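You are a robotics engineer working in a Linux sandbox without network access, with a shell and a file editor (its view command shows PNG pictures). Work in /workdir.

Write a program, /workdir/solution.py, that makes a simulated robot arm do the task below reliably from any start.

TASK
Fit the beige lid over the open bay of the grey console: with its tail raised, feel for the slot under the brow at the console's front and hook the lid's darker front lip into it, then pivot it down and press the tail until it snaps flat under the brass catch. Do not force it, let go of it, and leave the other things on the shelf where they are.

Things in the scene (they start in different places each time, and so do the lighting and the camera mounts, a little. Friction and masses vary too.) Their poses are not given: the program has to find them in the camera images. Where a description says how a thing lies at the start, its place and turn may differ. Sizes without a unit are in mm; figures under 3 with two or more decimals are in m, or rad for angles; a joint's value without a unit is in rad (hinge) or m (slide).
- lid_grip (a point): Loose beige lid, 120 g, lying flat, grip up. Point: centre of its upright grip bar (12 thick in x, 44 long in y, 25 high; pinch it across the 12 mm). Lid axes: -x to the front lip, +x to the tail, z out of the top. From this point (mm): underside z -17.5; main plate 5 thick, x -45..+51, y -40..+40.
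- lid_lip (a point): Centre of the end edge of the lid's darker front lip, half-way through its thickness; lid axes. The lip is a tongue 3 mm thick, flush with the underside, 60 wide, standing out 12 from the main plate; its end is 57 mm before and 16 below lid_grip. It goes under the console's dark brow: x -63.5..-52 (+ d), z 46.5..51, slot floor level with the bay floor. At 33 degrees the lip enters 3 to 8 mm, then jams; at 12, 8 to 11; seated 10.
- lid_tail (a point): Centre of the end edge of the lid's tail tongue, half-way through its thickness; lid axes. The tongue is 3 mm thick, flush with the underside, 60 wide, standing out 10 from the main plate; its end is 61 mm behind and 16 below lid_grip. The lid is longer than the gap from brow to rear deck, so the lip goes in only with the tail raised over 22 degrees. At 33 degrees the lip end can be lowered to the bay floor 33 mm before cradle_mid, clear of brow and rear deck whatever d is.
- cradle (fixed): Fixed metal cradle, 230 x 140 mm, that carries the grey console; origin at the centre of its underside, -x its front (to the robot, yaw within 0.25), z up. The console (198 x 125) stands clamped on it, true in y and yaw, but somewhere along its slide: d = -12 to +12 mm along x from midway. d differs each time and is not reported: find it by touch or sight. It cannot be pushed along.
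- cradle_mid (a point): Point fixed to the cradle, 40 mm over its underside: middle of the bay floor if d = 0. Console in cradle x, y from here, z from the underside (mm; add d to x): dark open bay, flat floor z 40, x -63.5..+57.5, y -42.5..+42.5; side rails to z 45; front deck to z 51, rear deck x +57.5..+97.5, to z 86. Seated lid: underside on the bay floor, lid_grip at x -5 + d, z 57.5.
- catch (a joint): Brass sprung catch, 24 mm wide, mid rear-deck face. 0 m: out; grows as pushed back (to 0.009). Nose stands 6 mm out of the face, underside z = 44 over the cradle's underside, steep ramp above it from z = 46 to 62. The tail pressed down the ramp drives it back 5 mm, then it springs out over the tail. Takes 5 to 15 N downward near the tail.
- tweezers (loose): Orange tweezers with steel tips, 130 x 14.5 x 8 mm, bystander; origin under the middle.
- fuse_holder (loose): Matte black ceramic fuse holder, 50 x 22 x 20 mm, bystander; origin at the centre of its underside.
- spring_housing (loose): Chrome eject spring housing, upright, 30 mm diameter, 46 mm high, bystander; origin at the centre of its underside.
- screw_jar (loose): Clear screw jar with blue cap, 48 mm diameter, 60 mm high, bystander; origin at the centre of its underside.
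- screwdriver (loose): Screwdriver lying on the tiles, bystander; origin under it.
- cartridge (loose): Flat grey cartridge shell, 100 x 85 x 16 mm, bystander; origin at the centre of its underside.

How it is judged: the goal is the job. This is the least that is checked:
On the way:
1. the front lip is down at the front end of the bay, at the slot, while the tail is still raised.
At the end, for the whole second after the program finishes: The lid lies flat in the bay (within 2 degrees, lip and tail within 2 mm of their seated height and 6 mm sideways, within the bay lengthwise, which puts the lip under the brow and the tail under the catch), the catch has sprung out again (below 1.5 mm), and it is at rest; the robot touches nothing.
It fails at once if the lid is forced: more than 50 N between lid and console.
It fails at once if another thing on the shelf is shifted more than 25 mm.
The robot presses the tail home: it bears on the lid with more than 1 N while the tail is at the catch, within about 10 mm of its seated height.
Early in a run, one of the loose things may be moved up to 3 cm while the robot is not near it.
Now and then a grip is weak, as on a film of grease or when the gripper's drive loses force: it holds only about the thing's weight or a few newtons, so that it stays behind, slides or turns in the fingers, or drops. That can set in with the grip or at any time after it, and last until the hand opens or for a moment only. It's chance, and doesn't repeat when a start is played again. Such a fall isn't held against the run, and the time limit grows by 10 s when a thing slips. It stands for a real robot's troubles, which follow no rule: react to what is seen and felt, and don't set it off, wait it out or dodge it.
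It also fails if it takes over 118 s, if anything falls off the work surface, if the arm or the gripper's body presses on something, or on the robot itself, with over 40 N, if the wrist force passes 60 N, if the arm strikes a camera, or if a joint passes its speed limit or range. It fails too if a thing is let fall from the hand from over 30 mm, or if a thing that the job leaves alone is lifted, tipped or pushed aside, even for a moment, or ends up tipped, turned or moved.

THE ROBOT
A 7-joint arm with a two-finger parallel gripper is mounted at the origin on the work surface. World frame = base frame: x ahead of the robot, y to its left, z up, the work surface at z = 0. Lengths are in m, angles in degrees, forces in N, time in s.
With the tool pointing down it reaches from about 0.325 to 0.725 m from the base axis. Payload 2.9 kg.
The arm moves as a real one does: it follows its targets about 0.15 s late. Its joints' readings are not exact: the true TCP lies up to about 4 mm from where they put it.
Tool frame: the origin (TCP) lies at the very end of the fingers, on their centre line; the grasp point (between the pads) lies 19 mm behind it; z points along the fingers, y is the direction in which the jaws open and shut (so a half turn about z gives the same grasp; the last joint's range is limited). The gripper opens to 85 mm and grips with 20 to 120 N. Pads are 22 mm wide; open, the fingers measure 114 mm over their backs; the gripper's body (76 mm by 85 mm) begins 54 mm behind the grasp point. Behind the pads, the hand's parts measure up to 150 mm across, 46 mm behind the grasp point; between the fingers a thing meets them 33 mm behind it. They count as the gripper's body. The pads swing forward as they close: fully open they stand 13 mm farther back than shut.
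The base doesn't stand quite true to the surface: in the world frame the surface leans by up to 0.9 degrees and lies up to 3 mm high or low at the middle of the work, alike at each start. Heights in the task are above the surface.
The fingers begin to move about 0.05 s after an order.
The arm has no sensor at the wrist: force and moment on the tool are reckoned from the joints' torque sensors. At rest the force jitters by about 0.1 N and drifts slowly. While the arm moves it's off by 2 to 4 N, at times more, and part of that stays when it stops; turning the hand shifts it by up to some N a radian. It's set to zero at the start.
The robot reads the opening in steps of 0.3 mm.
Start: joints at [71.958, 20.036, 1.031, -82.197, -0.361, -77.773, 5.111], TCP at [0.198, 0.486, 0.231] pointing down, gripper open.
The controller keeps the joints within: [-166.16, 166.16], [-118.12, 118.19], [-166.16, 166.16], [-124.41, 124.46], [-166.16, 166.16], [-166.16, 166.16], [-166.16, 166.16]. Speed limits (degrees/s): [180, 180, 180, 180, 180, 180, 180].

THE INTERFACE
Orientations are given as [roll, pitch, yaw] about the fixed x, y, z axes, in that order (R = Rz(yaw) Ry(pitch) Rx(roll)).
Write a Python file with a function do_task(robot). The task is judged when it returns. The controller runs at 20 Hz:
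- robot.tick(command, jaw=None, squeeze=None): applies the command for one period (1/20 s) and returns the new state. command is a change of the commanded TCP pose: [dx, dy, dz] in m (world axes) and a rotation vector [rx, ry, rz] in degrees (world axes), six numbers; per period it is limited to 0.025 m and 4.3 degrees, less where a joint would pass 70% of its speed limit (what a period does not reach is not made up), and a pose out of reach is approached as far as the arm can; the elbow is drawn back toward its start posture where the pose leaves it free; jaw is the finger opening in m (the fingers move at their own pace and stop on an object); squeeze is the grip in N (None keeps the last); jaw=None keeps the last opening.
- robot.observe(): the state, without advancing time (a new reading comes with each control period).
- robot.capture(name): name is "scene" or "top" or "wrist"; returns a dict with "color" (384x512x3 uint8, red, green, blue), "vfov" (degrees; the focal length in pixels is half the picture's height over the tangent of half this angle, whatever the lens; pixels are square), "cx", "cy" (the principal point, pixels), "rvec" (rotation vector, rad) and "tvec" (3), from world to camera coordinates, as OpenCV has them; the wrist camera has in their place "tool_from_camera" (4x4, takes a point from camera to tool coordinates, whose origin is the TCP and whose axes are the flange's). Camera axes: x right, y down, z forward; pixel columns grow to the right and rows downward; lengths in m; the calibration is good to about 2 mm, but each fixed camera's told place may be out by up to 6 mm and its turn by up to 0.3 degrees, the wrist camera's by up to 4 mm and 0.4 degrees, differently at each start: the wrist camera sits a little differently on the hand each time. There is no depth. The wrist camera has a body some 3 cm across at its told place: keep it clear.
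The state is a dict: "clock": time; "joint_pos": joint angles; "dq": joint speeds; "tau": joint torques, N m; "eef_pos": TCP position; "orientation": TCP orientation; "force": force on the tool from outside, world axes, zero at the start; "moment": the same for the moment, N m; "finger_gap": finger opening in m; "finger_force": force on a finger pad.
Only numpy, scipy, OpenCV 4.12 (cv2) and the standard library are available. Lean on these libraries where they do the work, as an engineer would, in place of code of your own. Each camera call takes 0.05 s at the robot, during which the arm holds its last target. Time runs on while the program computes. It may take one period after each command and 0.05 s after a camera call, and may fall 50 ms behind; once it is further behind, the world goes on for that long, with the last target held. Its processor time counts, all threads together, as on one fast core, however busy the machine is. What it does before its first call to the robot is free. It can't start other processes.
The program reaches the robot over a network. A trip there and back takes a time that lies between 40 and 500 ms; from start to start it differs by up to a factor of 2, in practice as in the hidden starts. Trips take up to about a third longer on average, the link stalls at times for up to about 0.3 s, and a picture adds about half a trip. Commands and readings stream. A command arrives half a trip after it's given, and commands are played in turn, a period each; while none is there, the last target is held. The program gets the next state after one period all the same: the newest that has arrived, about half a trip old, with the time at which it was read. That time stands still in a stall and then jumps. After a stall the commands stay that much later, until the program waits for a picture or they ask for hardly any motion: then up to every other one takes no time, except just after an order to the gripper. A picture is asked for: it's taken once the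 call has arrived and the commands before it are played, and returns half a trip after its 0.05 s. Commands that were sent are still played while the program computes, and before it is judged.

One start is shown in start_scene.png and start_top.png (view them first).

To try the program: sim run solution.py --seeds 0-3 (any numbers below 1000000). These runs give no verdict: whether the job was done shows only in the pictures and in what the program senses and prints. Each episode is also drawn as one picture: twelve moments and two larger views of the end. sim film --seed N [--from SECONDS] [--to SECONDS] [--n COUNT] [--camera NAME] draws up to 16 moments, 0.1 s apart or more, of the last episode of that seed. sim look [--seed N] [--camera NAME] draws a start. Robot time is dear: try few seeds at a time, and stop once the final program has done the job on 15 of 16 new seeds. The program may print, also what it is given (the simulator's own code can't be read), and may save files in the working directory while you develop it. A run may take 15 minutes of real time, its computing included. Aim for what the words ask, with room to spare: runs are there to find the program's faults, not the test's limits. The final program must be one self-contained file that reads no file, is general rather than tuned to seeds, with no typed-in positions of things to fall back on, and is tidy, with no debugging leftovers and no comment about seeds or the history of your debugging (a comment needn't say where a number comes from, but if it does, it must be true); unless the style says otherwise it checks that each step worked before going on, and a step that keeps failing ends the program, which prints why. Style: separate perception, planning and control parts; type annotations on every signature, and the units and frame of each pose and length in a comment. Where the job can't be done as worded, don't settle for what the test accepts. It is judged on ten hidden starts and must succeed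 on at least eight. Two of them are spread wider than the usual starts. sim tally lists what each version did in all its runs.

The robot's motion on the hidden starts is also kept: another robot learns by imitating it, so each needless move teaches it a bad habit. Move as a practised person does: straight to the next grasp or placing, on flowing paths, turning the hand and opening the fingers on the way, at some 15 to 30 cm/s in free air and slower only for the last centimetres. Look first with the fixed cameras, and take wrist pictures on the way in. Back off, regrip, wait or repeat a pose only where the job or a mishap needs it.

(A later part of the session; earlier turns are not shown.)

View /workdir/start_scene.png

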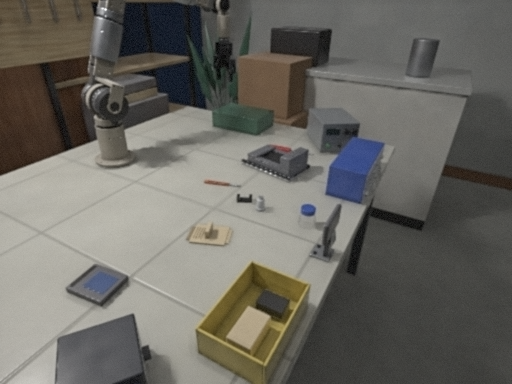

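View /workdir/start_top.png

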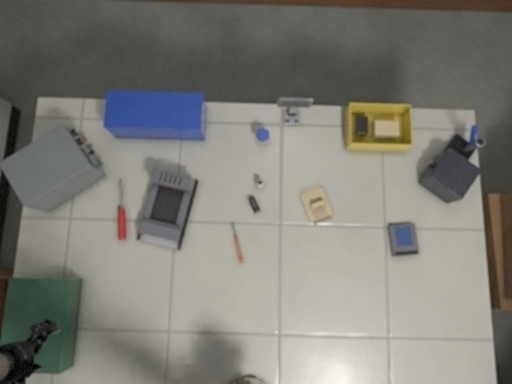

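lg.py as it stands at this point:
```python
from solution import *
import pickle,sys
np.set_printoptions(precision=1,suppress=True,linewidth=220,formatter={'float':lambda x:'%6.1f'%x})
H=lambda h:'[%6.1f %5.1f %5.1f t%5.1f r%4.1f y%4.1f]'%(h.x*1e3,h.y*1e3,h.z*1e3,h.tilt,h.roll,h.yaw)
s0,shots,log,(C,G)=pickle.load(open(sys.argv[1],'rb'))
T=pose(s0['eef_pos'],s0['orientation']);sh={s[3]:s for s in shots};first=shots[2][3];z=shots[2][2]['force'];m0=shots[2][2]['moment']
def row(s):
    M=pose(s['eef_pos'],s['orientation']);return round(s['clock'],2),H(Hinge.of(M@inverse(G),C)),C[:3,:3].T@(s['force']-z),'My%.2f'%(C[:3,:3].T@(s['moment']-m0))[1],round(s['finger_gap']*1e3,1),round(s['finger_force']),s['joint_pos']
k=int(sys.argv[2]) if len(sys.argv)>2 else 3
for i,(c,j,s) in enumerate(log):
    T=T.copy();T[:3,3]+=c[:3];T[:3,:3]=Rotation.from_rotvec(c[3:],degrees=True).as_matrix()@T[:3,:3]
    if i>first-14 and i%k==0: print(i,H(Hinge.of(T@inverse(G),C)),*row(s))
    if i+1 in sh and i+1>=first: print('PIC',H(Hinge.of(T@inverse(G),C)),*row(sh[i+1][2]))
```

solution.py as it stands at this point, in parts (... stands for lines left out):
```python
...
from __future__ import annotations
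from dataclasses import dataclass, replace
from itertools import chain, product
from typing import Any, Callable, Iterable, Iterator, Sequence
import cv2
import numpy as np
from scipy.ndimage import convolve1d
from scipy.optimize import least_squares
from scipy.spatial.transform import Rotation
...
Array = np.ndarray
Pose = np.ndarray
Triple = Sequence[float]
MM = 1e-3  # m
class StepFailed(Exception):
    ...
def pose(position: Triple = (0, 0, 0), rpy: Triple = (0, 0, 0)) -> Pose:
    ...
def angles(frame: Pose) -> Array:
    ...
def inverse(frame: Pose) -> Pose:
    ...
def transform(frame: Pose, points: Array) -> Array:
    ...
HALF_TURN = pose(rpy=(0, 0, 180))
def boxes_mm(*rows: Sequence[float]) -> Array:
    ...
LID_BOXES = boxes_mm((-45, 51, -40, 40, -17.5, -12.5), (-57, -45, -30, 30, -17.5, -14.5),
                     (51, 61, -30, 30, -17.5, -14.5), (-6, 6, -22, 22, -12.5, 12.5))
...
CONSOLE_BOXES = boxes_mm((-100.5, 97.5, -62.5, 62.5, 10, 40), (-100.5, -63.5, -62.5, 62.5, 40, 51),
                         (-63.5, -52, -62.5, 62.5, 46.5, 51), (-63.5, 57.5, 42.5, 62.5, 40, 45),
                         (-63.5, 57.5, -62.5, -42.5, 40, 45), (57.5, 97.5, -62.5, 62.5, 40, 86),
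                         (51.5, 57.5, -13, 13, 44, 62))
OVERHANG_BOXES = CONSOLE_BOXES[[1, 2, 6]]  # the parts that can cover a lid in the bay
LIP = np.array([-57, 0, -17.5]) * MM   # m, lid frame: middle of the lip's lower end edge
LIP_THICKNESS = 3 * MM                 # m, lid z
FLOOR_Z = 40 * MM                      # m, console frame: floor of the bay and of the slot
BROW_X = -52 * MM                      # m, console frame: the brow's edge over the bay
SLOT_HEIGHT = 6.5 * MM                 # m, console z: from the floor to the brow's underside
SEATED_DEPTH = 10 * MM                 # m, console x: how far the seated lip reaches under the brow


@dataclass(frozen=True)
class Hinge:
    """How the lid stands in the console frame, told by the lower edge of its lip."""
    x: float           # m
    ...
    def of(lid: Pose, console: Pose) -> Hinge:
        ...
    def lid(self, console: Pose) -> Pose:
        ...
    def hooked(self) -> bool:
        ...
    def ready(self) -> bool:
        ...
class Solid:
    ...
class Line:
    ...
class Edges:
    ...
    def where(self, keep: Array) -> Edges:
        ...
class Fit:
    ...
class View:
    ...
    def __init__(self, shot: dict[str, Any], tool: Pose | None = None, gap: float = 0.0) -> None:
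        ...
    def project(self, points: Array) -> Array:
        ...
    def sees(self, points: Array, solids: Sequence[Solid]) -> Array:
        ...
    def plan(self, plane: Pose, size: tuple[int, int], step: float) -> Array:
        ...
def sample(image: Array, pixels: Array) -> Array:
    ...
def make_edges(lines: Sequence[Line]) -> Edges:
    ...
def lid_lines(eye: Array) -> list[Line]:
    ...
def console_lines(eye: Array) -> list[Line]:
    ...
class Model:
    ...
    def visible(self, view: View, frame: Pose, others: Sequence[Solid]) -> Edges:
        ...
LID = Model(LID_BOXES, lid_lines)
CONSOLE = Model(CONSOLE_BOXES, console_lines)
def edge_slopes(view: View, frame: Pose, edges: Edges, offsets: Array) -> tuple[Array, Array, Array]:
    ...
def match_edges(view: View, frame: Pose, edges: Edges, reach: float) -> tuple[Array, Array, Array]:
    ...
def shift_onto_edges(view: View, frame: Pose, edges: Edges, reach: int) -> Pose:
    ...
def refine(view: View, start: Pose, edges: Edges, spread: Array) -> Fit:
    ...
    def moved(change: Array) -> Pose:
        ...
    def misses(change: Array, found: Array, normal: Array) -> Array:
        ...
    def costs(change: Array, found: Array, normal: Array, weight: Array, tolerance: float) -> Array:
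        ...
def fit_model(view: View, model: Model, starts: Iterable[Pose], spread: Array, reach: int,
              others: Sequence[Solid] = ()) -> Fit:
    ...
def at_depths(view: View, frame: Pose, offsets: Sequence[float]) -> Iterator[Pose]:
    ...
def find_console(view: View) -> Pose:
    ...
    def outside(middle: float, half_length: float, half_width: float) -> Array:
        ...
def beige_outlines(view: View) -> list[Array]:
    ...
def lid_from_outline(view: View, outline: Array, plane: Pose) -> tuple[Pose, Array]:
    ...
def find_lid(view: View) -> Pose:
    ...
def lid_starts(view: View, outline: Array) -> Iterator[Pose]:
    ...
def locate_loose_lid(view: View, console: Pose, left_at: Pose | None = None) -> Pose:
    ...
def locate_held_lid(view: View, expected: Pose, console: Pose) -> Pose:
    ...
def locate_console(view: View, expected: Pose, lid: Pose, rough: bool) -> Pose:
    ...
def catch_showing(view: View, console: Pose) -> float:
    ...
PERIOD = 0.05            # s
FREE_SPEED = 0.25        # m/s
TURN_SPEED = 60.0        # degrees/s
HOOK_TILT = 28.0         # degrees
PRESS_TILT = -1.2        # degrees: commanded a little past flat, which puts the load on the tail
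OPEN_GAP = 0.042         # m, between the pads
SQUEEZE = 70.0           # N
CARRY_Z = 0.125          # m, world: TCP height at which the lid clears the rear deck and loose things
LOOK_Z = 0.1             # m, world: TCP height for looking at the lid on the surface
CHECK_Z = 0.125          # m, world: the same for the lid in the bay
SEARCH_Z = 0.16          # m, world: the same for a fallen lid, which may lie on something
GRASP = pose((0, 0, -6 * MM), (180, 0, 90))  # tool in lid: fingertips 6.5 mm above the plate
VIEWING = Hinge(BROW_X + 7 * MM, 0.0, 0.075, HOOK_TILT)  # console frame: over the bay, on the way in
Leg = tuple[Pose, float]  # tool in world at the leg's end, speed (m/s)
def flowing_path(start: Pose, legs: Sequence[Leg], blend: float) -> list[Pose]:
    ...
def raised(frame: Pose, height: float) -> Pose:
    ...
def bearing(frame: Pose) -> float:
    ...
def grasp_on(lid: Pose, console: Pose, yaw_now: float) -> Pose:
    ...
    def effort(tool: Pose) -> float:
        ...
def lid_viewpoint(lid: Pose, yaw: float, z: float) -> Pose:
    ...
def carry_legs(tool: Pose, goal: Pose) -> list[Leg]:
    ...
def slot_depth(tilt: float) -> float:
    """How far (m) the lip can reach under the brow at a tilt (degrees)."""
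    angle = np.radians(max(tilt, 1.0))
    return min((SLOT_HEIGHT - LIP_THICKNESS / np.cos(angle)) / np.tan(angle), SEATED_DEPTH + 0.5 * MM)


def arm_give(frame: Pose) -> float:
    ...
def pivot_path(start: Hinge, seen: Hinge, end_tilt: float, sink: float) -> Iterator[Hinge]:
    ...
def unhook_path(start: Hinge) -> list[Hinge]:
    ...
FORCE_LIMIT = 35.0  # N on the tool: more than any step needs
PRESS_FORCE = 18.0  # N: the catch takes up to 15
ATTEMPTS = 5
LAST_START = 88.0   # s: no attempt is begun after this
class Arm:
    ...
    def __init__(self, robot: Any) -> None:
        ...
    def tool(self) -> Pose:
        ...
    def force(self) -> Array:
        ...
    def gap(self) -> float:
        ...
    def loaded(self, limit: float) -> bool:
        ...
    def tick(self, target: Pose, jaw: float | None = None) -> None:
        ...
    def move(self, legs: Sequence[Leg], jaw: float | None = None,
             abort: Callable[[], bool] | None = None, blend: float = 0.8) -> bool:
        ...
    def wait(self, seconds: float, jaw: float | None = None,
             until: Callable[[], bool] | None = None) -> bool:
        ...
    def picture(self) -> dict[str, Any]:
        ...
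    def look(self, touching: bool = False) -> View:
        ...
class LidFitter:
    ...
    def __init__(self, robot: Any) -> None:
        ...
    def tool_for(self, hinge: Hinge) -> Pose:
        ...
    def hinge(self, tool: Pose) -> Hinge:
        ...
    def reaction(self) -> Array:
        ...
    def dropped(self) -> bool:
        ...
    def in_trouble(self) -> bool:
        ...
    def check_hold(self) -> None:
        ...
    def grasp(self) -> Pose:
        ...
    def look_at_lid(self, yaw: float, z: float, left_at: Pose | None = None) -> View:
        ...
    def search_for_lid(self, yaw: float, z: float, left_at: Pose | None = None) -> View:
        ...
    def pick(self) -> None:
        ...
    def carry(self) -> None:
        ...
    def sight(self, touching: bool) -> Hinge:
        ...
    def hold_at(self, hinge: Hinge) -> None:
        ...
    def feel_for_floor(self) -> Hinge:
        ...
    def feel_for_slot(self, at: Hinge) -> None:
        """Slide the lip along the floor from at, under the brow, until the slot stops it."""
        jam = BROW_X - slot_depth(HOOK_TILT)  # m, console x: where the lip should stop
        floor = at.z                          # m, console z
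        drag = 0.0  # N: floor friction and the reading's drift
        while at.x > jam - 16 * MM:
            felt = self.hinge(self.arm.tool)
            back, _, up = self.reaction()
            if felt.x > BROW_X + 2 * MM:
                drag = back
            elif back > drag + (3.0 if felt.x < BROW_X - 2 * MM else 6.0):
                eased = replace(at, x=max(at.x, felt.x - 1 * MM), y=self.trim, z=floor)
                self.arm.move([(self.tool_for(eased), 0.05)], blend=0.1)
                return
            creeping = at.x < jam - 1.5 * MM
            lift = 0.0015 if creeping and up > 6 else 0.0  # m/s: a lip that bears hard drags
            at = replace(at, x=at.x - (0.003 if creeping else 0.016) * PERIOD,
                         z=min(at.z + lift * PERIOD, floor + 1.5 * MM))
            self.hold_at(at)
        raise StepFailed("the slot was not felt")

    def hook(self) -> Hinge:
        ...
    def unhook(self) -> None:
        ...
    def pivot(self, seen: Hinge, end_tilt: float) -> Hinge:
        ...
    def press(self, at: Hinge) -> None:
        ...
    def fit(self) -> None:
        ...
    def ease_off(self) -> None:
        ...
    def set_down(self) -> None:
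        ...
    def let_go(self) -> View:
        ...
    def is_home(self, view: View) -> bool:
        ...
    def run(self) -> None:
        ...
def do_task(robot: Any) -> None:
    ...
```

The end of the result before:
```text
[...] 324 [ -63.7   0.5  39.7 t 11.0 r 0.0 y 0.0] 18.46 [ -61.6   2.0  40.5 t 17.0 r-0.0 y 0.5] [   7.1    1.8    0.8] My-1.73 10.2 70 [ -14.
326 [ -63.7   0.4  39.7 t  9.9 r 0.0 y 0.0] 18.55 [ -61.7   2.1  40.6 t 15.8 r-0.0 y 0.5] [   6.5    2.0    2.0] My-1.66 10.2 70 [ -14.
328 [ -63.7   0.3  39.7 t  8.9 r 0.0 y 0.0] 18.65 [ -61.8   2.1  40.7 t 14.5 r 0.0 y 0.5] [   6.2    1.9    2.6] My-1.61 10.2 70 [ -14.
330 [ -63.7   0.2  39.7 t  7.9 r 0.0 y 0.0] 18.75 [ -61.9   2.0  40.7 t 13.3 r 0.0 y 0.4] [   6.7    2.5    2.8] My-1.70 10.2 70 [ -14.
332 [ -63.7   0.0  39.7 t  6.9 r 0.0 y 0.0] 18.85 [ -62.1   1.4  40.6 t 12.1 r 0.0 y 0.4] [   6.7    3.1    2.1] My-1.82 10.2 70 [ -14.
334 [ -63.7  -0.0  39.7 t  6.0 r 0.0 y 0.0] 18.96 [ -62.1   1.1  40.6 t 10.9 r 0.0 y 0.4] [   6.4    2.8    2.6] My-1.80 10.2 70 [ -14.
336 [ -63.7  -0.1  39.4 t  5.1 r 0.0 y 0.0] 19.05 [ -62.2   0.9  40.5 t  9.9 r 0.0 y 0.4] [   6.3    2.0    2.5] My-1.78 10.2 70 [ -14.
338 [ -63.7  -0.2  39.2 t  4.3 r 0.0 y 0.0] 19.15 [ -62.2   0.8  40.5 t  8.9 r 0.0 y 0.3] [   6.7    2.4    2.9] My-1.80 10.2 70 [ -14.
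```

```bash
cd /workdir && python3 - <<'E'
s=open('solution.py').read()
def rep(a,b):
    global s
    assert s.count(a)==1,(a,s.count(a))
    s=s.replace(a,b)
rep("x=max(at.x, felt.x - 1 * MM), y=self.trim","x=max(at.x, felt.x + 0.3 * MM), y=self.trim")
rep("creeping = at.x < jam - 1.5 * MM","creeping = at.x < jam - 0.7 * MM")
open('solution.py','w').write(s)
E
cat solution.py rec.txt > dev.py; sim run dev.py --seeds 107,108,135 2>&1 | cut -c1-220
cat > pk.py <<'E'
from solution import *
import pickle,sys
for f in sys.argv[1:]:
    s0,shots,log,(C,G)=pickle.load(open(f,'rb'))
    z=shots[2][2]['force'];i1,i2,i3=shots[2][3],shots[3][3],shots[-1][3]
    F=np.array([C[:3,:3].T@(s['force']-z) for _,_,s in log]);N=np.linalg.norm(F,axis=1)
    print(f,'hook peak',F[i1+N[i1:i2].argmax()].round(1),'pivot',F[i2+N[i2:i2+40].argmax()].round(1),'press',F[i2+N[i2:i3].argmax()].round(1))
E
python3 pk.py $(ls -t d/r_*.pk | head -3)
```

```text
seed 107: ran (25.82 s, 0.25 s of it while the program computed)
  peaks (forces smoothed over 0.04 s; joint_speed as a share of its limit): {'wrist_N': 21.14, 'joint_speed': 0.21}
  printed:
    13.3 seen [ -48.8  -6.9  78.3 t 26.5 r 0.6 y-0.3] cmd [ -48.3  -6.0  78.3 t 26.4 r 0.7 y-0.5] grip [ 0.1 -1.6 -7.7] [179.4   0.9  89.7] con [555.1 173.7  -0.4] [ 0.  -1.   6.9] F [0. 0. 0.]
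    17.6 seen [ -59.2   0.3  42.5 t 28.8 r 0.4 y 0.1] cmd [ -58.0   1.5  42.1 t 28.5 r 0.2 y 0.3] grip [ 0.1 -2.4 -8.4] [179.5   1.5  89.7] con [554.2 173.9  -0.2] [ 0.4 -0.6  6.8] F [  9.9   2.8 -12.7]
    21.4 felt [ -64.0  -1.0  43.4 t -1.5 r-0.1 y 0.2] cmd [ -63.8   1.7  39.8 t -1.5 r 0.0 y 0.0] [-4.  -1.8 18.2]
    24.3 end  [ -61.8  -2.1  42.6 t -0.7 r-0.6 y-0.0] catch 1.00 True
    the lid is flat in the bay and the catch is out
    /workdir/d/r_27869.pk
seed 108: ran (26.31 s, 0.3 s of it while the program computed)
  peaks (forces smoothed over 0.04 s; joint_speed as a share of its limit): {'wrist_N': 29.84, 'joint_speed': 0.63}
  printed:
    13.2 seen [ -50.0  -3.1  76.0 t 27.7 r-1.1 y 1.9] cmd [ -48.9  -1.1  76.7 t 27.7 r-0.9 y 1.7] grip [ 0.  -2.4 -4.8] [179.9  -0.2  90.1] con [453.1 200.5  -2.5] [ 0.6 -0.2 -4.5] F [0. 0. 0.]
    18.3 seen [ -58.9  -1.5  40.6 t 28.4 r-0.0 y 0.2] cmd [ -58.4   0.3  40.7 t 28.3 r 0.5 y-0.5] grip [-0.  -2.8 -5.9] [-179.8    0.2   90.2] con [454.3 202.1  -1.1] [ 0.6 -0.2 -4.1] F [-0.2 -0.2  0.7]
    21.7 felt [ -63.1   0.1  41.0 t -0.6 r-0.0 y 0.1] cmd [ -63.4   0.2  39.2 t -1.6 r 0.0 y-0.0] [-8.2 -1.6 18.3]
    24.8 end  [ -61.1   1.9  41.9 t -0.2 r-0.7 y 0.1] catch 1.00 True
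    the lid is flat in the bay and the catch is out
    /workdir/d/r_21293.pk
seed 135: ran (26.42 s, 0.2 s of it while the program computed)
  peaks (forces smoothed over 0.04 s; joint_speed as a share of its limit): {'wrist_N': 26.11, 'joint_speed': 0.27}
  printed:
    13.0 seen [ -49.3   0.9  81.6 t 26.5 r-0.6 y 1.3] cmd [ -48.8   1.6  81.8 t 26.6 r-0.7 y 1.2] grip [ 0.  -1.2 -6.2] [-179.9    0.7  -90.4] con [ 578.9 -333.9   -5.4] [-0.2 -1.3 14.1] F [0. 0. 0.]
    18.1 seen [ -58.5  -0.1  42.0 t 28.2 r-0.4 y 0.4] cmd [ -57.6  -0.4  42.1 t 28.4 r-0.5 y 0.3] grip [-0.  -1.  -6.4] [179.9   1.  -90.4] con [ 577.8 -333.5   -8.1] [ 0.  -1.1 14. ] F [ 4.  -0.8 -6.6]
    21.8 felt [ -62.5  -2.7  43.5 t -1.4 r-0.3 y 0.3] cmd [ -63.0   2.3  38.0 t -1.6 r-0.0 y 0.0] [-5.2  2.9 18.1]
    24.9 end  [ -60.5  -3.2  43.1 t -1.4 r-0.0 y 0.3] catch 1.00 True
    the lid is flat in the bay and the catch is out
    /workdir/d/r_72656.pk
seed 107 drawn, picture: /workdir/pics/film_32_107.png
seed 108 drawn, picture: /workdir/pics/film_32_108.png
seed 135 drawn, picture: /workdir/pics/film_32_135.png
3 run
d/r_21293.pk hook peak [11.9  1.3 -9.9] pivot [-0.7 -1.1  9.2] press [-11.4  -4.5  28. ]
d/r_72656.pk hook peak [ 6.8 -1.2 -8.2] pivot [  4.2   0.5 -18.3] press [-8.9  6.9 24.8]
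d/r_27869.pk hook peak [ 14.7   3.  -12.7] pivot [ 12.2   2.5 -16.7] press [ 12.2   2.5 -16.7]
```

```bash
cd /workdir && sed -i 's/SEATED_DEPTH + 0.5 \* MM)/SEATED_DEPTH + 1 * MM)/' solution.py && grep -n "SEATED_DEPTH" solution.py && sim run solution.py --seeds 200-203 2>&1 | cut -c1-220
```

```text
82:SEATED_DEPTH = 10 * MM                 # m, console x: how far the seated lip reaches under the brow
581:    return min((SLOT_HEIGHT - LIP_THICKNESS / np.cos(angle)) / np.tan(angle), SEATED_DEPTH + 1 * MM)
seed 200: ran (26.81 s, 0.2 s of it while the program computed)
  peaks (forces smoothed over 0.04 s; joint_speed as a share of its limit): {'wrist_N': 25.59, 'joint_speed': 0.32}
  printed:
    the lid is flat in the bay and the catch is out
seed 201: ran (24.95 s, 0.14 s of it while the program computed)
  peaks (forces smoothed over 0.04 s; joint_speed as a share of its limit): {'wrist_N': 23.69, 'joint_speed': 0.26}
  printed:
    the lid is flat in the bay and the catch is out
seed 202: ran (24.04 s, 0.07 s of it while the program computed)
  peaks (forces smoothed over 0.04 s; joint_speed as a share of its limit): {'wrist_N': 33.35, 'joint_speed': 0.26}
  printed:
    the lid is flat in the bay and the catch is out
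seed 203: ran (27.07 s, 0.17 s of it while the program computed)
  peaks (forces smoothed over 0.04 s; joint_speed as a share of its limit): {'wrist_N': 28.53, 'joint_speed': 0.26}
  printed:
    the lid is flat in the bay and the catch is out
seed 200 drawn, picture: /workdir/pics/film_36_200.png
seed 201 drawn, picture: /workdir/pics/film_36_201.png
seed 202 drawn, picture: /workdir/pics/film_36_202.png
seed 203 drawn, picture: /workdir/pics/film_36_203.png
4 run
```

View /workdir/pics/film_36_202.png

View /workdir/pics/film_36_200.png

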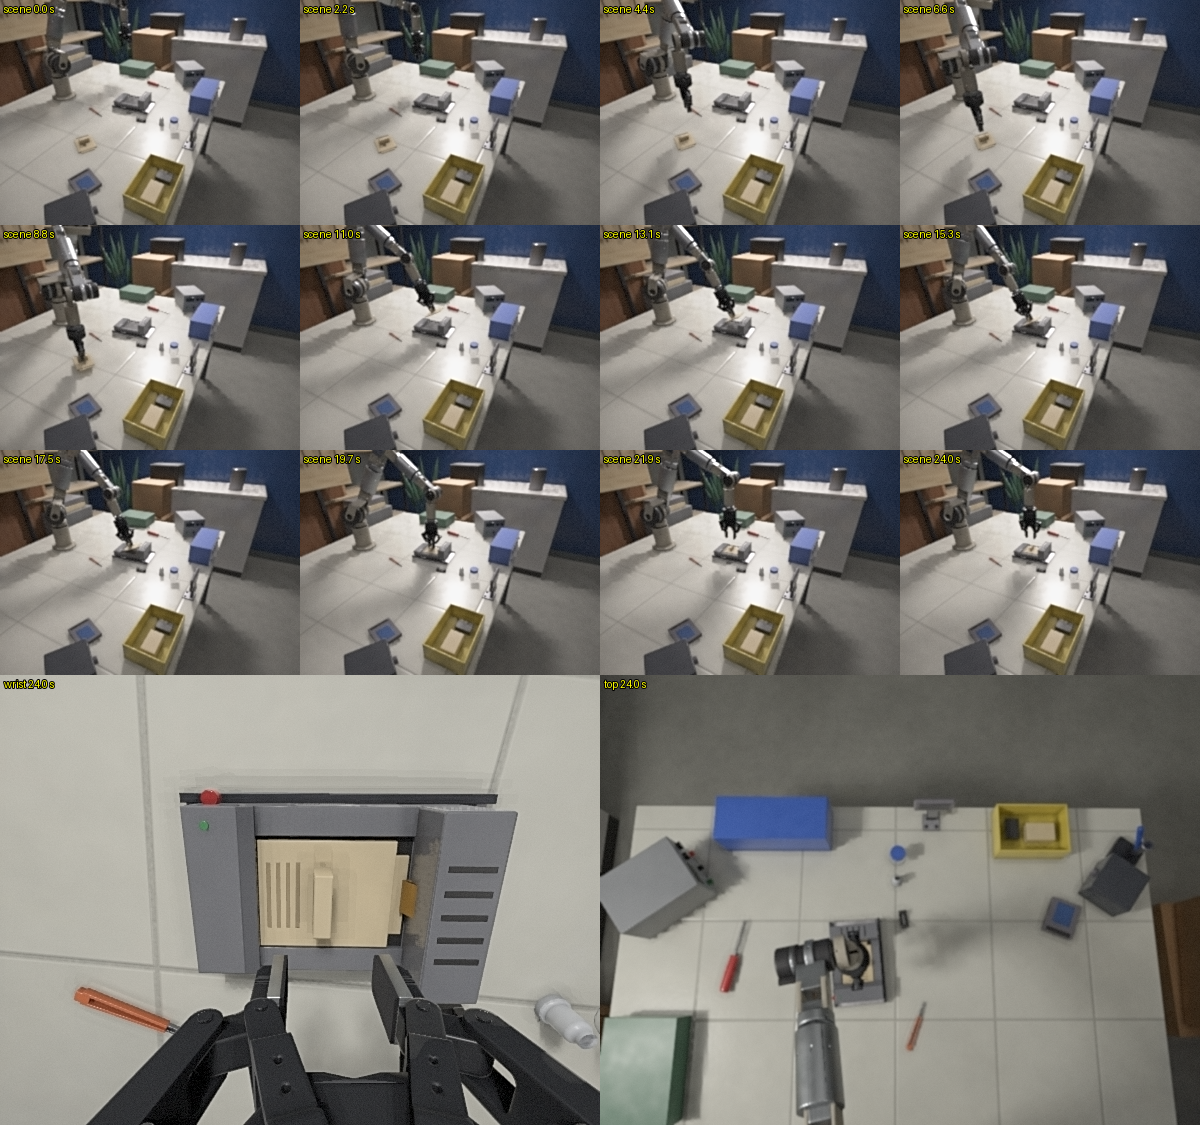

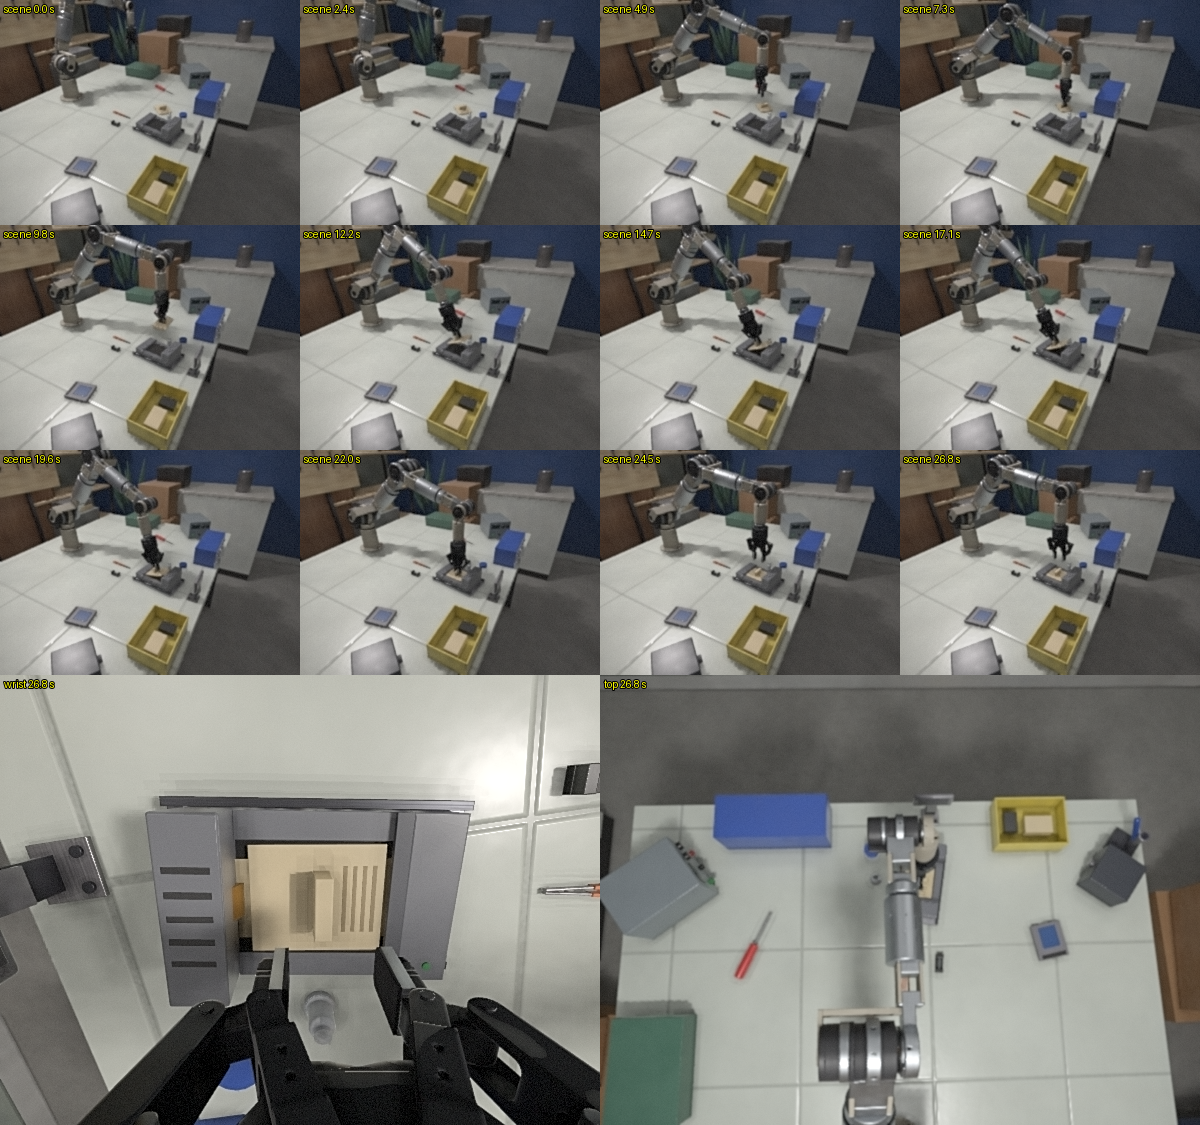

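```bash
cd /workdir && cat solution.py rec.txt > dev.py; sim run dev.py --seeds 202 2>&1 | cut -c1-220; f=$(ls -t d/r_*.pk | head -1); python3 pk.py $f; python3 lg.py $f 2 | cut -c1-135 | sed -n 30,105p
```

```text
seed 202: ran (24.37 s, 0.41 s of it while the program computed)
  peaks (forces smoothed over 0.04 s; joint_speed as a share of its limit): {'wrist_N': 33.24, 'joint_speed': 0.26}
  printed:
    12.4 seen [ -45.4   4.0  78.1 t 26.8 r 0.6 y 1.2] cmd [ -43.6   5.3  79.0 t 26.9 r 0.8 y 1.0] grip [-0.  -2.7 -5.7] [-179.9    1.2   89.9] con [489.3  83.6  -3.3] [ 0.3 -1.3  5.2] F [0. 0. 0.]
    16.6 seen [ -59.1  -1.0  41.8 t 29.0 r 0.3 y-0.1] cmd [ -57.8   0.4  41.7 t 28.7 r 0.3 y 0.1] grip [-0.1 -3.1 -6.2] [-179.5    1.6   90. ] con [489.7  84.2  -2.2] [ 0.5 -0.9  5.2] F [ 8.1  0.4 -6.7]
    20.0 felt [ -64.9  -0.8  42.5 t -0.9 r-0.3 y 0.2] cmd [ -64.2   2.2  40.5 t -1.4 r-0.0 y-0.0] [-0.9 -2.6 19.3]
    22.8 end  [ -63.4  -0.6  42.8 t -1.2 r-0.5 y-0.4] catch 1.00 True
    the lid is flat in the bay and the catch is out
    /workdir/d/r_59221.pk
seed 202 drawn, picture: /workdir/pics/film_37_202.png
1 run
d/r_59221.pk hook peak [ 10.9  -0.3 -13.8] pivot [ 8.6  0.5 -6.9] press [-5.7 -0.5 35.3]
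254 [ -53.4   0.2  41.7 t 28.7 r 0.3 y 0.1] 14.63 [ -46.8  -0.5  40.8 t 29.1 r 0.3 y 0.0] [   2.1   -1.0    8.4] My-0.57 10.5 71 [  43.
256 [ -55.0   0.2  41.7 t 28.7 r 0.3 y 0.1] 14.73 [ -46.7  -0.5  40.7 t 29.1 r 0.3 y 0.0] [   1.3   -0.9   10.3] My-0.54 10.5 71 [  43.
258 [ -56.6   0.2  41.7 t 28.7 r 0.3 y 0.1] 14.83 [ -47.0  -0.5  41.0 t 29.2 r 0.2 y 0.1] [   2.5   -0.7    5.7] My-0.53 10.5 70 [  43.
260 [ -58.2   0.2  41.7 t 28.7 r 0.3 y 0.1] 14.93 [ -49.1  -0.7  41.1 t 29.0 r 0.1 y 0.1] [   1.3   -1.0    4.6] My-0.29 10.5 70 [  43.
262 [ -59.8   0.3  41.7 t 28.7 r 0.3 y 0.1] 15.03 [ -51.1  -0.8  41.1 t 28.9 r 0.1 y 0.2] [   1.4   -0.7    2.8] My-0.13 10.5 70 [  44.
264 [ -60.1   0.3  41.7 t 28.7 r 0.3 y 0.1] 15.13 [ -53.5  -0.8  41.2 t 28.8 r 0.1 y 0.2] [   1.5   -0.5    2.1] My-0.06 10.5 70 [  45.
266 [ -60.4   0.4  41.7 t 28.7 r 0.3 y 0.1] 15.23 [ -55.5  -0.6  41.4 t 28.7 r 0.1 y 0.2] [   1.6   -0.6    0.1] My0.05 10.5 70 [  46.0
268 [ -60.7   0.4  41.7 t 28.7 r 0.3 y 0.1] 15.32 [ -57.2  -0.6  41.6 t 28.7 r 0.1 y 0.3] [   1.5   -0.5   -0.4] My0.11 10.5 70 [  46.7
270 [ -61.0   0.4  41.7 t 28.7 r 0.3 y 0.1] 15.43 [ -58.1  -0.8  42.3 t 28.9 r-0.1 y 0.8] [   6.6   -1.5   -8.0] My-0.55 10.5 69 [  47.
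272 [ -59.0   0.4  41.7 t 28.7 r 0.3 y 0.1] 15.53 [ -58.4  -0.8  42.5 t 29.0 r-0.0 y 0.7] [   9.1   -0.8  -11.1] My-0.88 10.5 68 [  47.
274 [ -57.8   0.4  41.7 t 28.7 r 0.3 y 0.1] 15.62 [ -58.5  -0.8  42.6 t 29.1 r-0.0 y 0.7] [   9.6   -0.7  -12.4] My-0.90 10.5 68 [  48.
276 [ -57.8   0.4  41.7 t 28.7 r 0.3 y 0.1] 15.73 [ -58.5  -0.8  42.7 t 29.2 r-0.0 y 0.7] [   9.9   -0.8  -13.3] My-0.92 10.5 68 [  48.
278 [ -57.8   0.4  41.7 t 28.7 r 0.3 y 0.1] 15.83 [ -58.7  -0.8  42.8 t 29.2 r-0.0 y 0.7] [  10.9   -0.3  -13.8] My-1.12 10.5 68 [  48.
280 [ -57.8   0.4  41.7 t 28.7 r 0.3 y 0.1] 15.93 [ -58.6  -0.8  42.7 t 29.2 r-0.0 y 0.7] [  11.4   -0.2  -11.2] My-1.32 10.5 68 [  48.
282 [ -57.8   0.4  41.7 t 28.7 r 0.3 y 0.1] 16.02 [ -59.0  -0.8  42.1 t 29.1 r 0.2 y 0.0] [   9.5    0.6   -8.7] My-1.07 10.5 69 [  48.
PIC [ -57.8   0.4  41.7 t 28.7 r 0.3 y 0.1] 16.63 [ -59.1  -1.0  41.8 t 29.0 r 0.3 y-0.1] [   8.1    0.4   -6.7] My-0.90 10.5 69 [  48.
284 [ -58.1   0.4  41.5 t 28.4 r 0.2 y 0.1] 16.8 [ -59.1  -1.0  41.8 t 29.0 r 0.3 y-0.1] [   8.0    0.5   -6.8] My-0.91 10.5 69 [  48.4
286 [ -58.5   0.5  41.4 t 27.8 r 0.1 y 0.0] 16.9 [ -59.1  -1.0  41.8 t 29.0 r 0.3 y-0.1] [   8.2    0.6   -6.5] My-0.91 10.5 69 [  48.4
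288 [ -59.1   0.5  41.2 t 26.7 r 0.1 y 0.0] 17.0 [ -59.1  -1.0  41.8 t 29.0 r 0.3 y-0.1] [   8.0    0.6   -6.7] My-0.92 10.5 69 [  48.4
290 [ -60.0   0.5  41.1 t 25.3 r 0.0 y 0.0] 17.1 [ -59.1  -1.0  41.8 t 29.0 r 0.3 y-0.1] [   7.8    0.7   -6.5] My-0.92 10.5 69 [  48.4
292 [ -60.5   0.5  41.1 t 23.8 r 0.0 y 0.0] 17.2 [ -59.1  -1.0  41.8 t 28.9 r 0.2 y-0.1] [   8.2   -0.0   -6.1] My-0.96 10.5 69 [  48.4
294 [ -61.2   0.6  41.1 t 22.3 r 0.0 y 0.0] 17.29 [ -59.1  -0.9  41.8 t 28.7 r 0.2 y-0.1] [   8.4   -0.1   -5.7] My-1.01 10.5 69 [  48.
296 [ -61.9   0.7  41.1 t 20.8 r 0.0 y 0.0] 17.4 [ -59.3  -1.0  41.7 t 28.0 r 0.2 y-0.2] [   8.6   -0.8   -4.8] My-1.10 10.5 69 [  47.8
298 [ -62.7   0.7  41.1 t 19.3 r 0.0 y 0.0] 17.5 [ -59.6  -0.9  41.7 t 27.1 r 0.1 y-0.2] [   8.4   -0.9   -4.4] My-1.17 10.5 69 [  47.1
300 [ -63.6   0.8  41.1 t 17.9 r 0.0 y 0.0] 17.6 [ -60.0  -0.9  41.7 t 25.8 r-0.0 y-0.2] [   8.0   -0.8   -3.9] My-1.18 10.5 69 [  46.0
302 [ -64.2   0.8  41.1 t 16.5 r 0.0 y 0.0] 17.69 [ -60.5  -1.0  41.6 t 24.5 r-0.0 y-0.2] [   7.6   -0.7   -4.3] My-1.15 10.5 69 [  44.
304 [ -64.2   0.9  41.1 t 15.1 r 0.0 y 0.0] 17.79 [ -61.1  -0.9  41.6 t 23.1 r-0.0 y-0.2] [   7.7   -0.1   -4.0] My-1.13 10.5 69 [  43.
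306 [ -64.2   0.9  41.1 t 13.9 r 0.0 y 0.0] 17.89 [ -61.7  -0.9  41.6 t 21.6 r-0.1 y-0.2] [   7.4    0.1   -2.6] My-1.18 10.5 69 [  42.
308 [ -64.2   1.0  41.1 t 12.7 r 0.0 y 0.0] 18.0 [ -62.4  -1.0  41.6 t 20.0 r-0.1 y-0.0] [   6.8    1.0   -2.9] My-1.27 10.5 69 [  41.4
310 [ -64.2   1.1  41.1 t 11.5 r 0.0 y 0.0] 18.1 [ -62.7  -1.0  41.7 t 18.6 r-0.2 y 0.2] [   7.7    0.8   -2.8] My-1.44 10.5 69 [  40.4
312 [ -64.2   1.1  41.1 t 10.4 r 0.0 y 0.0] 18.2 [ -62.9  -1.0  41.8 t 17.2 r-0.2 y 0.3] [   7.7    0.4   -1.0] My-1.45 10.5 69 [  39.4
314 [ -64.2   1.2  41.1 t  9.3 r 0.0 y 0.0] 18.3 [ -63.1  -0.9  41.8 t 15.9 r-0.2 y 0.3] [   7.1    0.2   -0.9] My-1.33 10.5 70 [  38.4
316 [ -64.2   1.2  41.1 t  8.3 r 0.0 y 0.0] 18.4 [ -63.3  -1.0  41.8 t 14.6 r-0.2 y 0.3] [   6.2    0.1    0.5] My-1.27 10.5 70 [  37.5
318 [ -64.2   1.3  41.1 t  7.3 r 0.0 y 0.0] 18.5 [ -63.4  -1.1  41.8 t 13.4 r-0.2 y 0.3] [   6.5   -0.1    1.1] My-1.23 10.5 70 [  36.5
320 [ -64.2   1.4  41.1 t  6.4 r 0.0 y 0.0] 18.6 [ -63.5  -1.0  41.7 t 12.2 r-0.2 y 0.3] [   6.8    0.0    1.2] My-1.16 10.5 70 [  35.6
322 [ -64.2   1.4  41.0 t  5.5 r 0.0 y 0.0] 18.69 [ -63.7  -1.1  41.6 t 11.1 r-0.1 y 0.2] [   5.9   -0.5    1.7] My-1.15 10.5 70 [  34.
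324 [ -64.2   1.5  41.0 t  4.6 r 0.0 y 0.0] 18.8 [ -63.8  -1.1  41.5 t  9.9 r-0.0 y 0.2] [   6.0   -0.9    1.4] My-1.15 10.5 70 [  33.7
326 [ -64.2   1.6  40.9 t  3.8 r-0.0 y 0.0] 18.9 [ -64.0  -1.1  41.5 t  8.9 r-0.0 y 0.2] [   5.9   -0.9    1.8] My-1.15 10.5 70 [  32.8
328 [ -64.2   1.6  40.9 t  3.0 r-0.0 y 0.0] 19.0 [ -64.0  -1.1  41.4 t  7.8 r-0.0 y 0.1] [   6.2   -0.2    2.0] My-1.16 10.5 70 [  31.9
330 [ -64.2   1.7  40.8 t  2.2 r-0.0 y 0.0] 19.1 [ -64.1  -1.1  41.4 t  6.8 r-0.1 y 0.1] [   6.1   -0.5    2.6] My-1.15 10.5 70 [  31.0
332 [ -64.2   1.8  40.8 t  1.4 r 0.0 y 0.0] 19.19 [ -64.1  -1.1  41.4 t  5.9 r-0.1 y 0.0] [   5.5   -0.5    3.3] My-1.04 10.5 70 [  30.
334 [ -64.2   1.8  40.7 t  0.6 r-0.0 y 0.0] 19.3 [ -64.2  -1.1  41.4 t  4.9 r-0.1 y 0.0] [   5.6   -0.5    4.7] My-1.02 10.5 70 [  29.4
336 [ -64.2   1.9  40.6 t -0.2 r-0.0 y 0.0] 19.4 [ -64.2  -1.0  41.4 t  4.0 r-0.1 y 0.0] [   5.5   -2.6    5.7] My-1.00 10.5 70 [  28.8
338 [ -64.2   1.9  40.6 t -1.0 r-0.0 y 0.0] 19.5 [ -64.3  -1.0  41.4 t  3.2 r-0.2 y 0.1] [   4.9   -2.5    4.2] My-0.91 10.5 70 [  28.2
340 [ -64.2   2.0  40.6 t -1.4 r-0.0 y 0.0] 19.6 [ -64.3  -1.0  41.3 t  2.4 r-0.3 y 0.2] [   5.2   -2.4    5.7] My-0.87 10.5 71 [  27.6
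342 [ -64.2   2.1  40.6 t -1.4 r-0.0 y 0.0] 19.7 [ -64.3  -0.9  41.3 t  1.6 r-0.3 y 0.2] [   4.6   -2.7    7.2] My-0.84 10.5 71 [  26.9
344 [ -64.2   2.1  40.6 t -1.4 r-0.0 y 0.0] 19.8 [ -64.4  -0.8  41.3 t  0.8 r-0.3 y 0.2] [   4.7   -2.6    8.4] My-0.75 10.5 71 [  26.3
346 [ -64.2   2.2  40.5 t -1.4 r-0.0 y 0.0] 19.89 [ -64.6  -0.8  41.8 t -0.0 r-0.3 y 0.2] [   1.3   -3.1   14.3] My-0.65 10.5 72 [  25.
348 [ -64.2   2.2  40.5 t -1.4 r-0.0 y 0.0] 20.0 [ -64.9  -0.8  42.5 t -0.9 r-0.3 y 0.2] [  -0.9   -2.6   19.3] My-0.64 10.5 73 [  25.2
350 [ -64.3   1.6  41.0 t -1.1 r-0.1 y 0.0] 20.1 [ -65.0  -0.8  42.9 t -1.3 r-0.3 y 0.2] [  -1.5   -2.9   20.5] My-0.70 10.5 73 [  24.8
352 [ -64.6  -0.2  42.6 t -0.3 r-0.2 y 0.2] 20.2 [ -65.1  -0.8  43.0 t -1.4 r-0.3 y 0.2] [  -1.5   -2.4   22.7] My-0.74 10.5 74 [  24.5
354 [ -64.7  -0.8  43.1 t -0.0 r-0.3 y 0.2] 20.3 [ -65.1  -0.8  43.0 t -1.5 r-0.3 y 0.2] [  -3.6   -1.8   28.8] My-0.41 10.5 75 [  24.3
356 [ -64.7  -0.8  43.1 t -0.0 r-0.3 y 0.2] 20.4 [ -65.1  -0.9  43.0 t -1.6 r-0.4 y 0.2] [  -5.7   -0.5   35.3] My-0.05 10.5 76 [  24.1
358 [ -64.7  -0.8  43.1 t -0.0 r-0.3 y 0.2] 20.5 [ -65.0  -1.0  43.0 t -1.6 r-0.5 y 0.3] [  -4.8   -2.5   27.2] My-0.23 10.5 75 [  24.1
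360 [ -64.7  -0.8  43.1 t -0.0 r-0.3 y 0.2] 20.6 [ -64.6  -0.9  42.9 t -1.3 r-0.4 y 0.2] [  -1.6   -2.0   20.1] My-0.67 10.5 73 [  23.8
362 [ -64.7  -0.8  43.2 t -0.0 r-0.3 y 0.2] 20.69 [ -64.5  -0.6  42.5 t -0.7 r-0.3 y 0.1] [  -0.6   -2.2   13.9] My-0.62 10.5 72 [  23.
364 [ -64.7  -0.8  44.0 t -0.0 r-0.3 y 0.2] 20.8 [ -64.6   0.3  42.3 t -0.4 r-0.3 y-0.3] [   1.6   -2.0   10.2] My-0.84 10.5 71 [  23.7
366 [ -64.7  -0.7  46.4 t -0.0 r-0.3 y 0.2] 20.9 [ -67.2   0.7  40.8 t -0.7 r-0.3 y-0.1] [   0.0   -0.7    1.0] My-0.35 21.1 0 [  23.6 
368 [ -64.6  -0.7  51.5 t -0.0 r-0.3 y 0.2] 21.0 [ -67.0   0.8  41.0 t -0.5 r-0.3 y 0.2] [   0.7   -0.8    1.3] My-0.35 36.2 0 [  23.5 
370 [ -64.5  -0.9  60.2 t -0.0 r-0.2 y 0.2] 21.09 [ -66.4   1.2  41.7 t -0.3 r-0.3 y 0.4] [   0.8   -0.7    1.5] My-0.36 42.1 0 [  23.5
372 [ -64.3  -1.7  72.4 t -0.1 r 0.0 y 0.2] 21.2 [ -66.0   1.8  42.7 t -0.1 r-0.3 y 0.6] [   0.4   -0.5    1.3] My-0.33 42.1 0 [  23.4 
374 [ -64.1  -2.9  86.0 t -0.2 r 0.3 y 0.2] 21.29 [ -65.3   0.6  43.9 t  0.0 r-0.3 y 0.5] [   0.9   -0.6    1.7] My-0.36 42.1 0 [  23.1
376 [ -63.9  -4.3  98.6 t -0.3 r 0.6 y 0.2] 21.4 [ -64.5  -0.4  46.4 t  0.2 r-0.3 y 0.4] [   1.3   -0.1    1.1] My-0.35 42.1 0 [  22.8 
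378 [ -63.7  -5.6 108.1 t -0.4 r 0.8 y 0.2] 21.5 [ -67.0  -1.4  51.0 t -0.1 r-0.3 y 0.3] [   0.4   -0.2    0.9] My-0.35 42.1 0 [  22.6 
380 [ -63.6  -6.4 113.8 t -0.4 r 1.0 y 0.2] 21.6 [ -67.9  -2.1  59.6 t -0.3 r-0.3 y 0.3] [   0.5   -0.2    0.6] My-0.31 42.1 0 [  22.3 
382 [ -63.5  -6.8 116.1 t -0.4 r 1.1 y 0.2] 21.7 [ -66.2  -2.7  71.8 t -0.2 r-0.0 y 0.3] [   0.4   -0.2    0.6] My-0.29 42.1 0 [  22.0 
384 [ -63.5  -6.9 116.6 t -0.4 r 1.1 y 0.2] 21.79 [ -65.4  -3.8  83.8 t -0.2 r 0.2 y 0.3] [   0.7   -0.9    1.0] My-0.33 42.1 0 [  21.5
386 [ -63.5  -6.9 116.6 t -0.4 r 1.1 y 0.2] 21.9 [ -65.0  -5.3  96.9 t -0.2 r 0.5 y 0.3] [   0.9   -0.6    0.5] My-0.29 42.1 0 [  21.0 
388 [ -63.5  -6.9 116.6 t -0.4 r 1.1 y 0.2] 21.99 [ -64.5  -6.5 105.7 t -0.3 r 0.7 y 0.3] [   0.6   -0.7    1.0] My-0.31 42.1 0 [  20.5
390 [ -63.5  -6.9 116.6 t -0.4 r 1.1 y 0.2] 22.1 [ -64.1  -7.4 112.3 t -0.3 r 0.9 y 0.3] [   1.4   -0.2    0.4] My-0.29 42.1 0 [  20.1 
392 [ -63.5  -6.9 116.6 t -0.4 r 1.1 y 0.2] 22.19 [ -64.0  -7.6 115.0 t -0.3 r 1.0 y 0.3] [   1.8    0.2    0.5] My-0.31 42.1 0 [  19.8
PIC [ -63.5  -6.9 116.6 t -0.4 r 1.1 y 0.2] 22.84 [ -62.9  -7.6 117.3 t -0.3 r 1.0 y 0.4] [   1.1    0.1    1.3] My-0.34 42.1 0 [  19.0
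```

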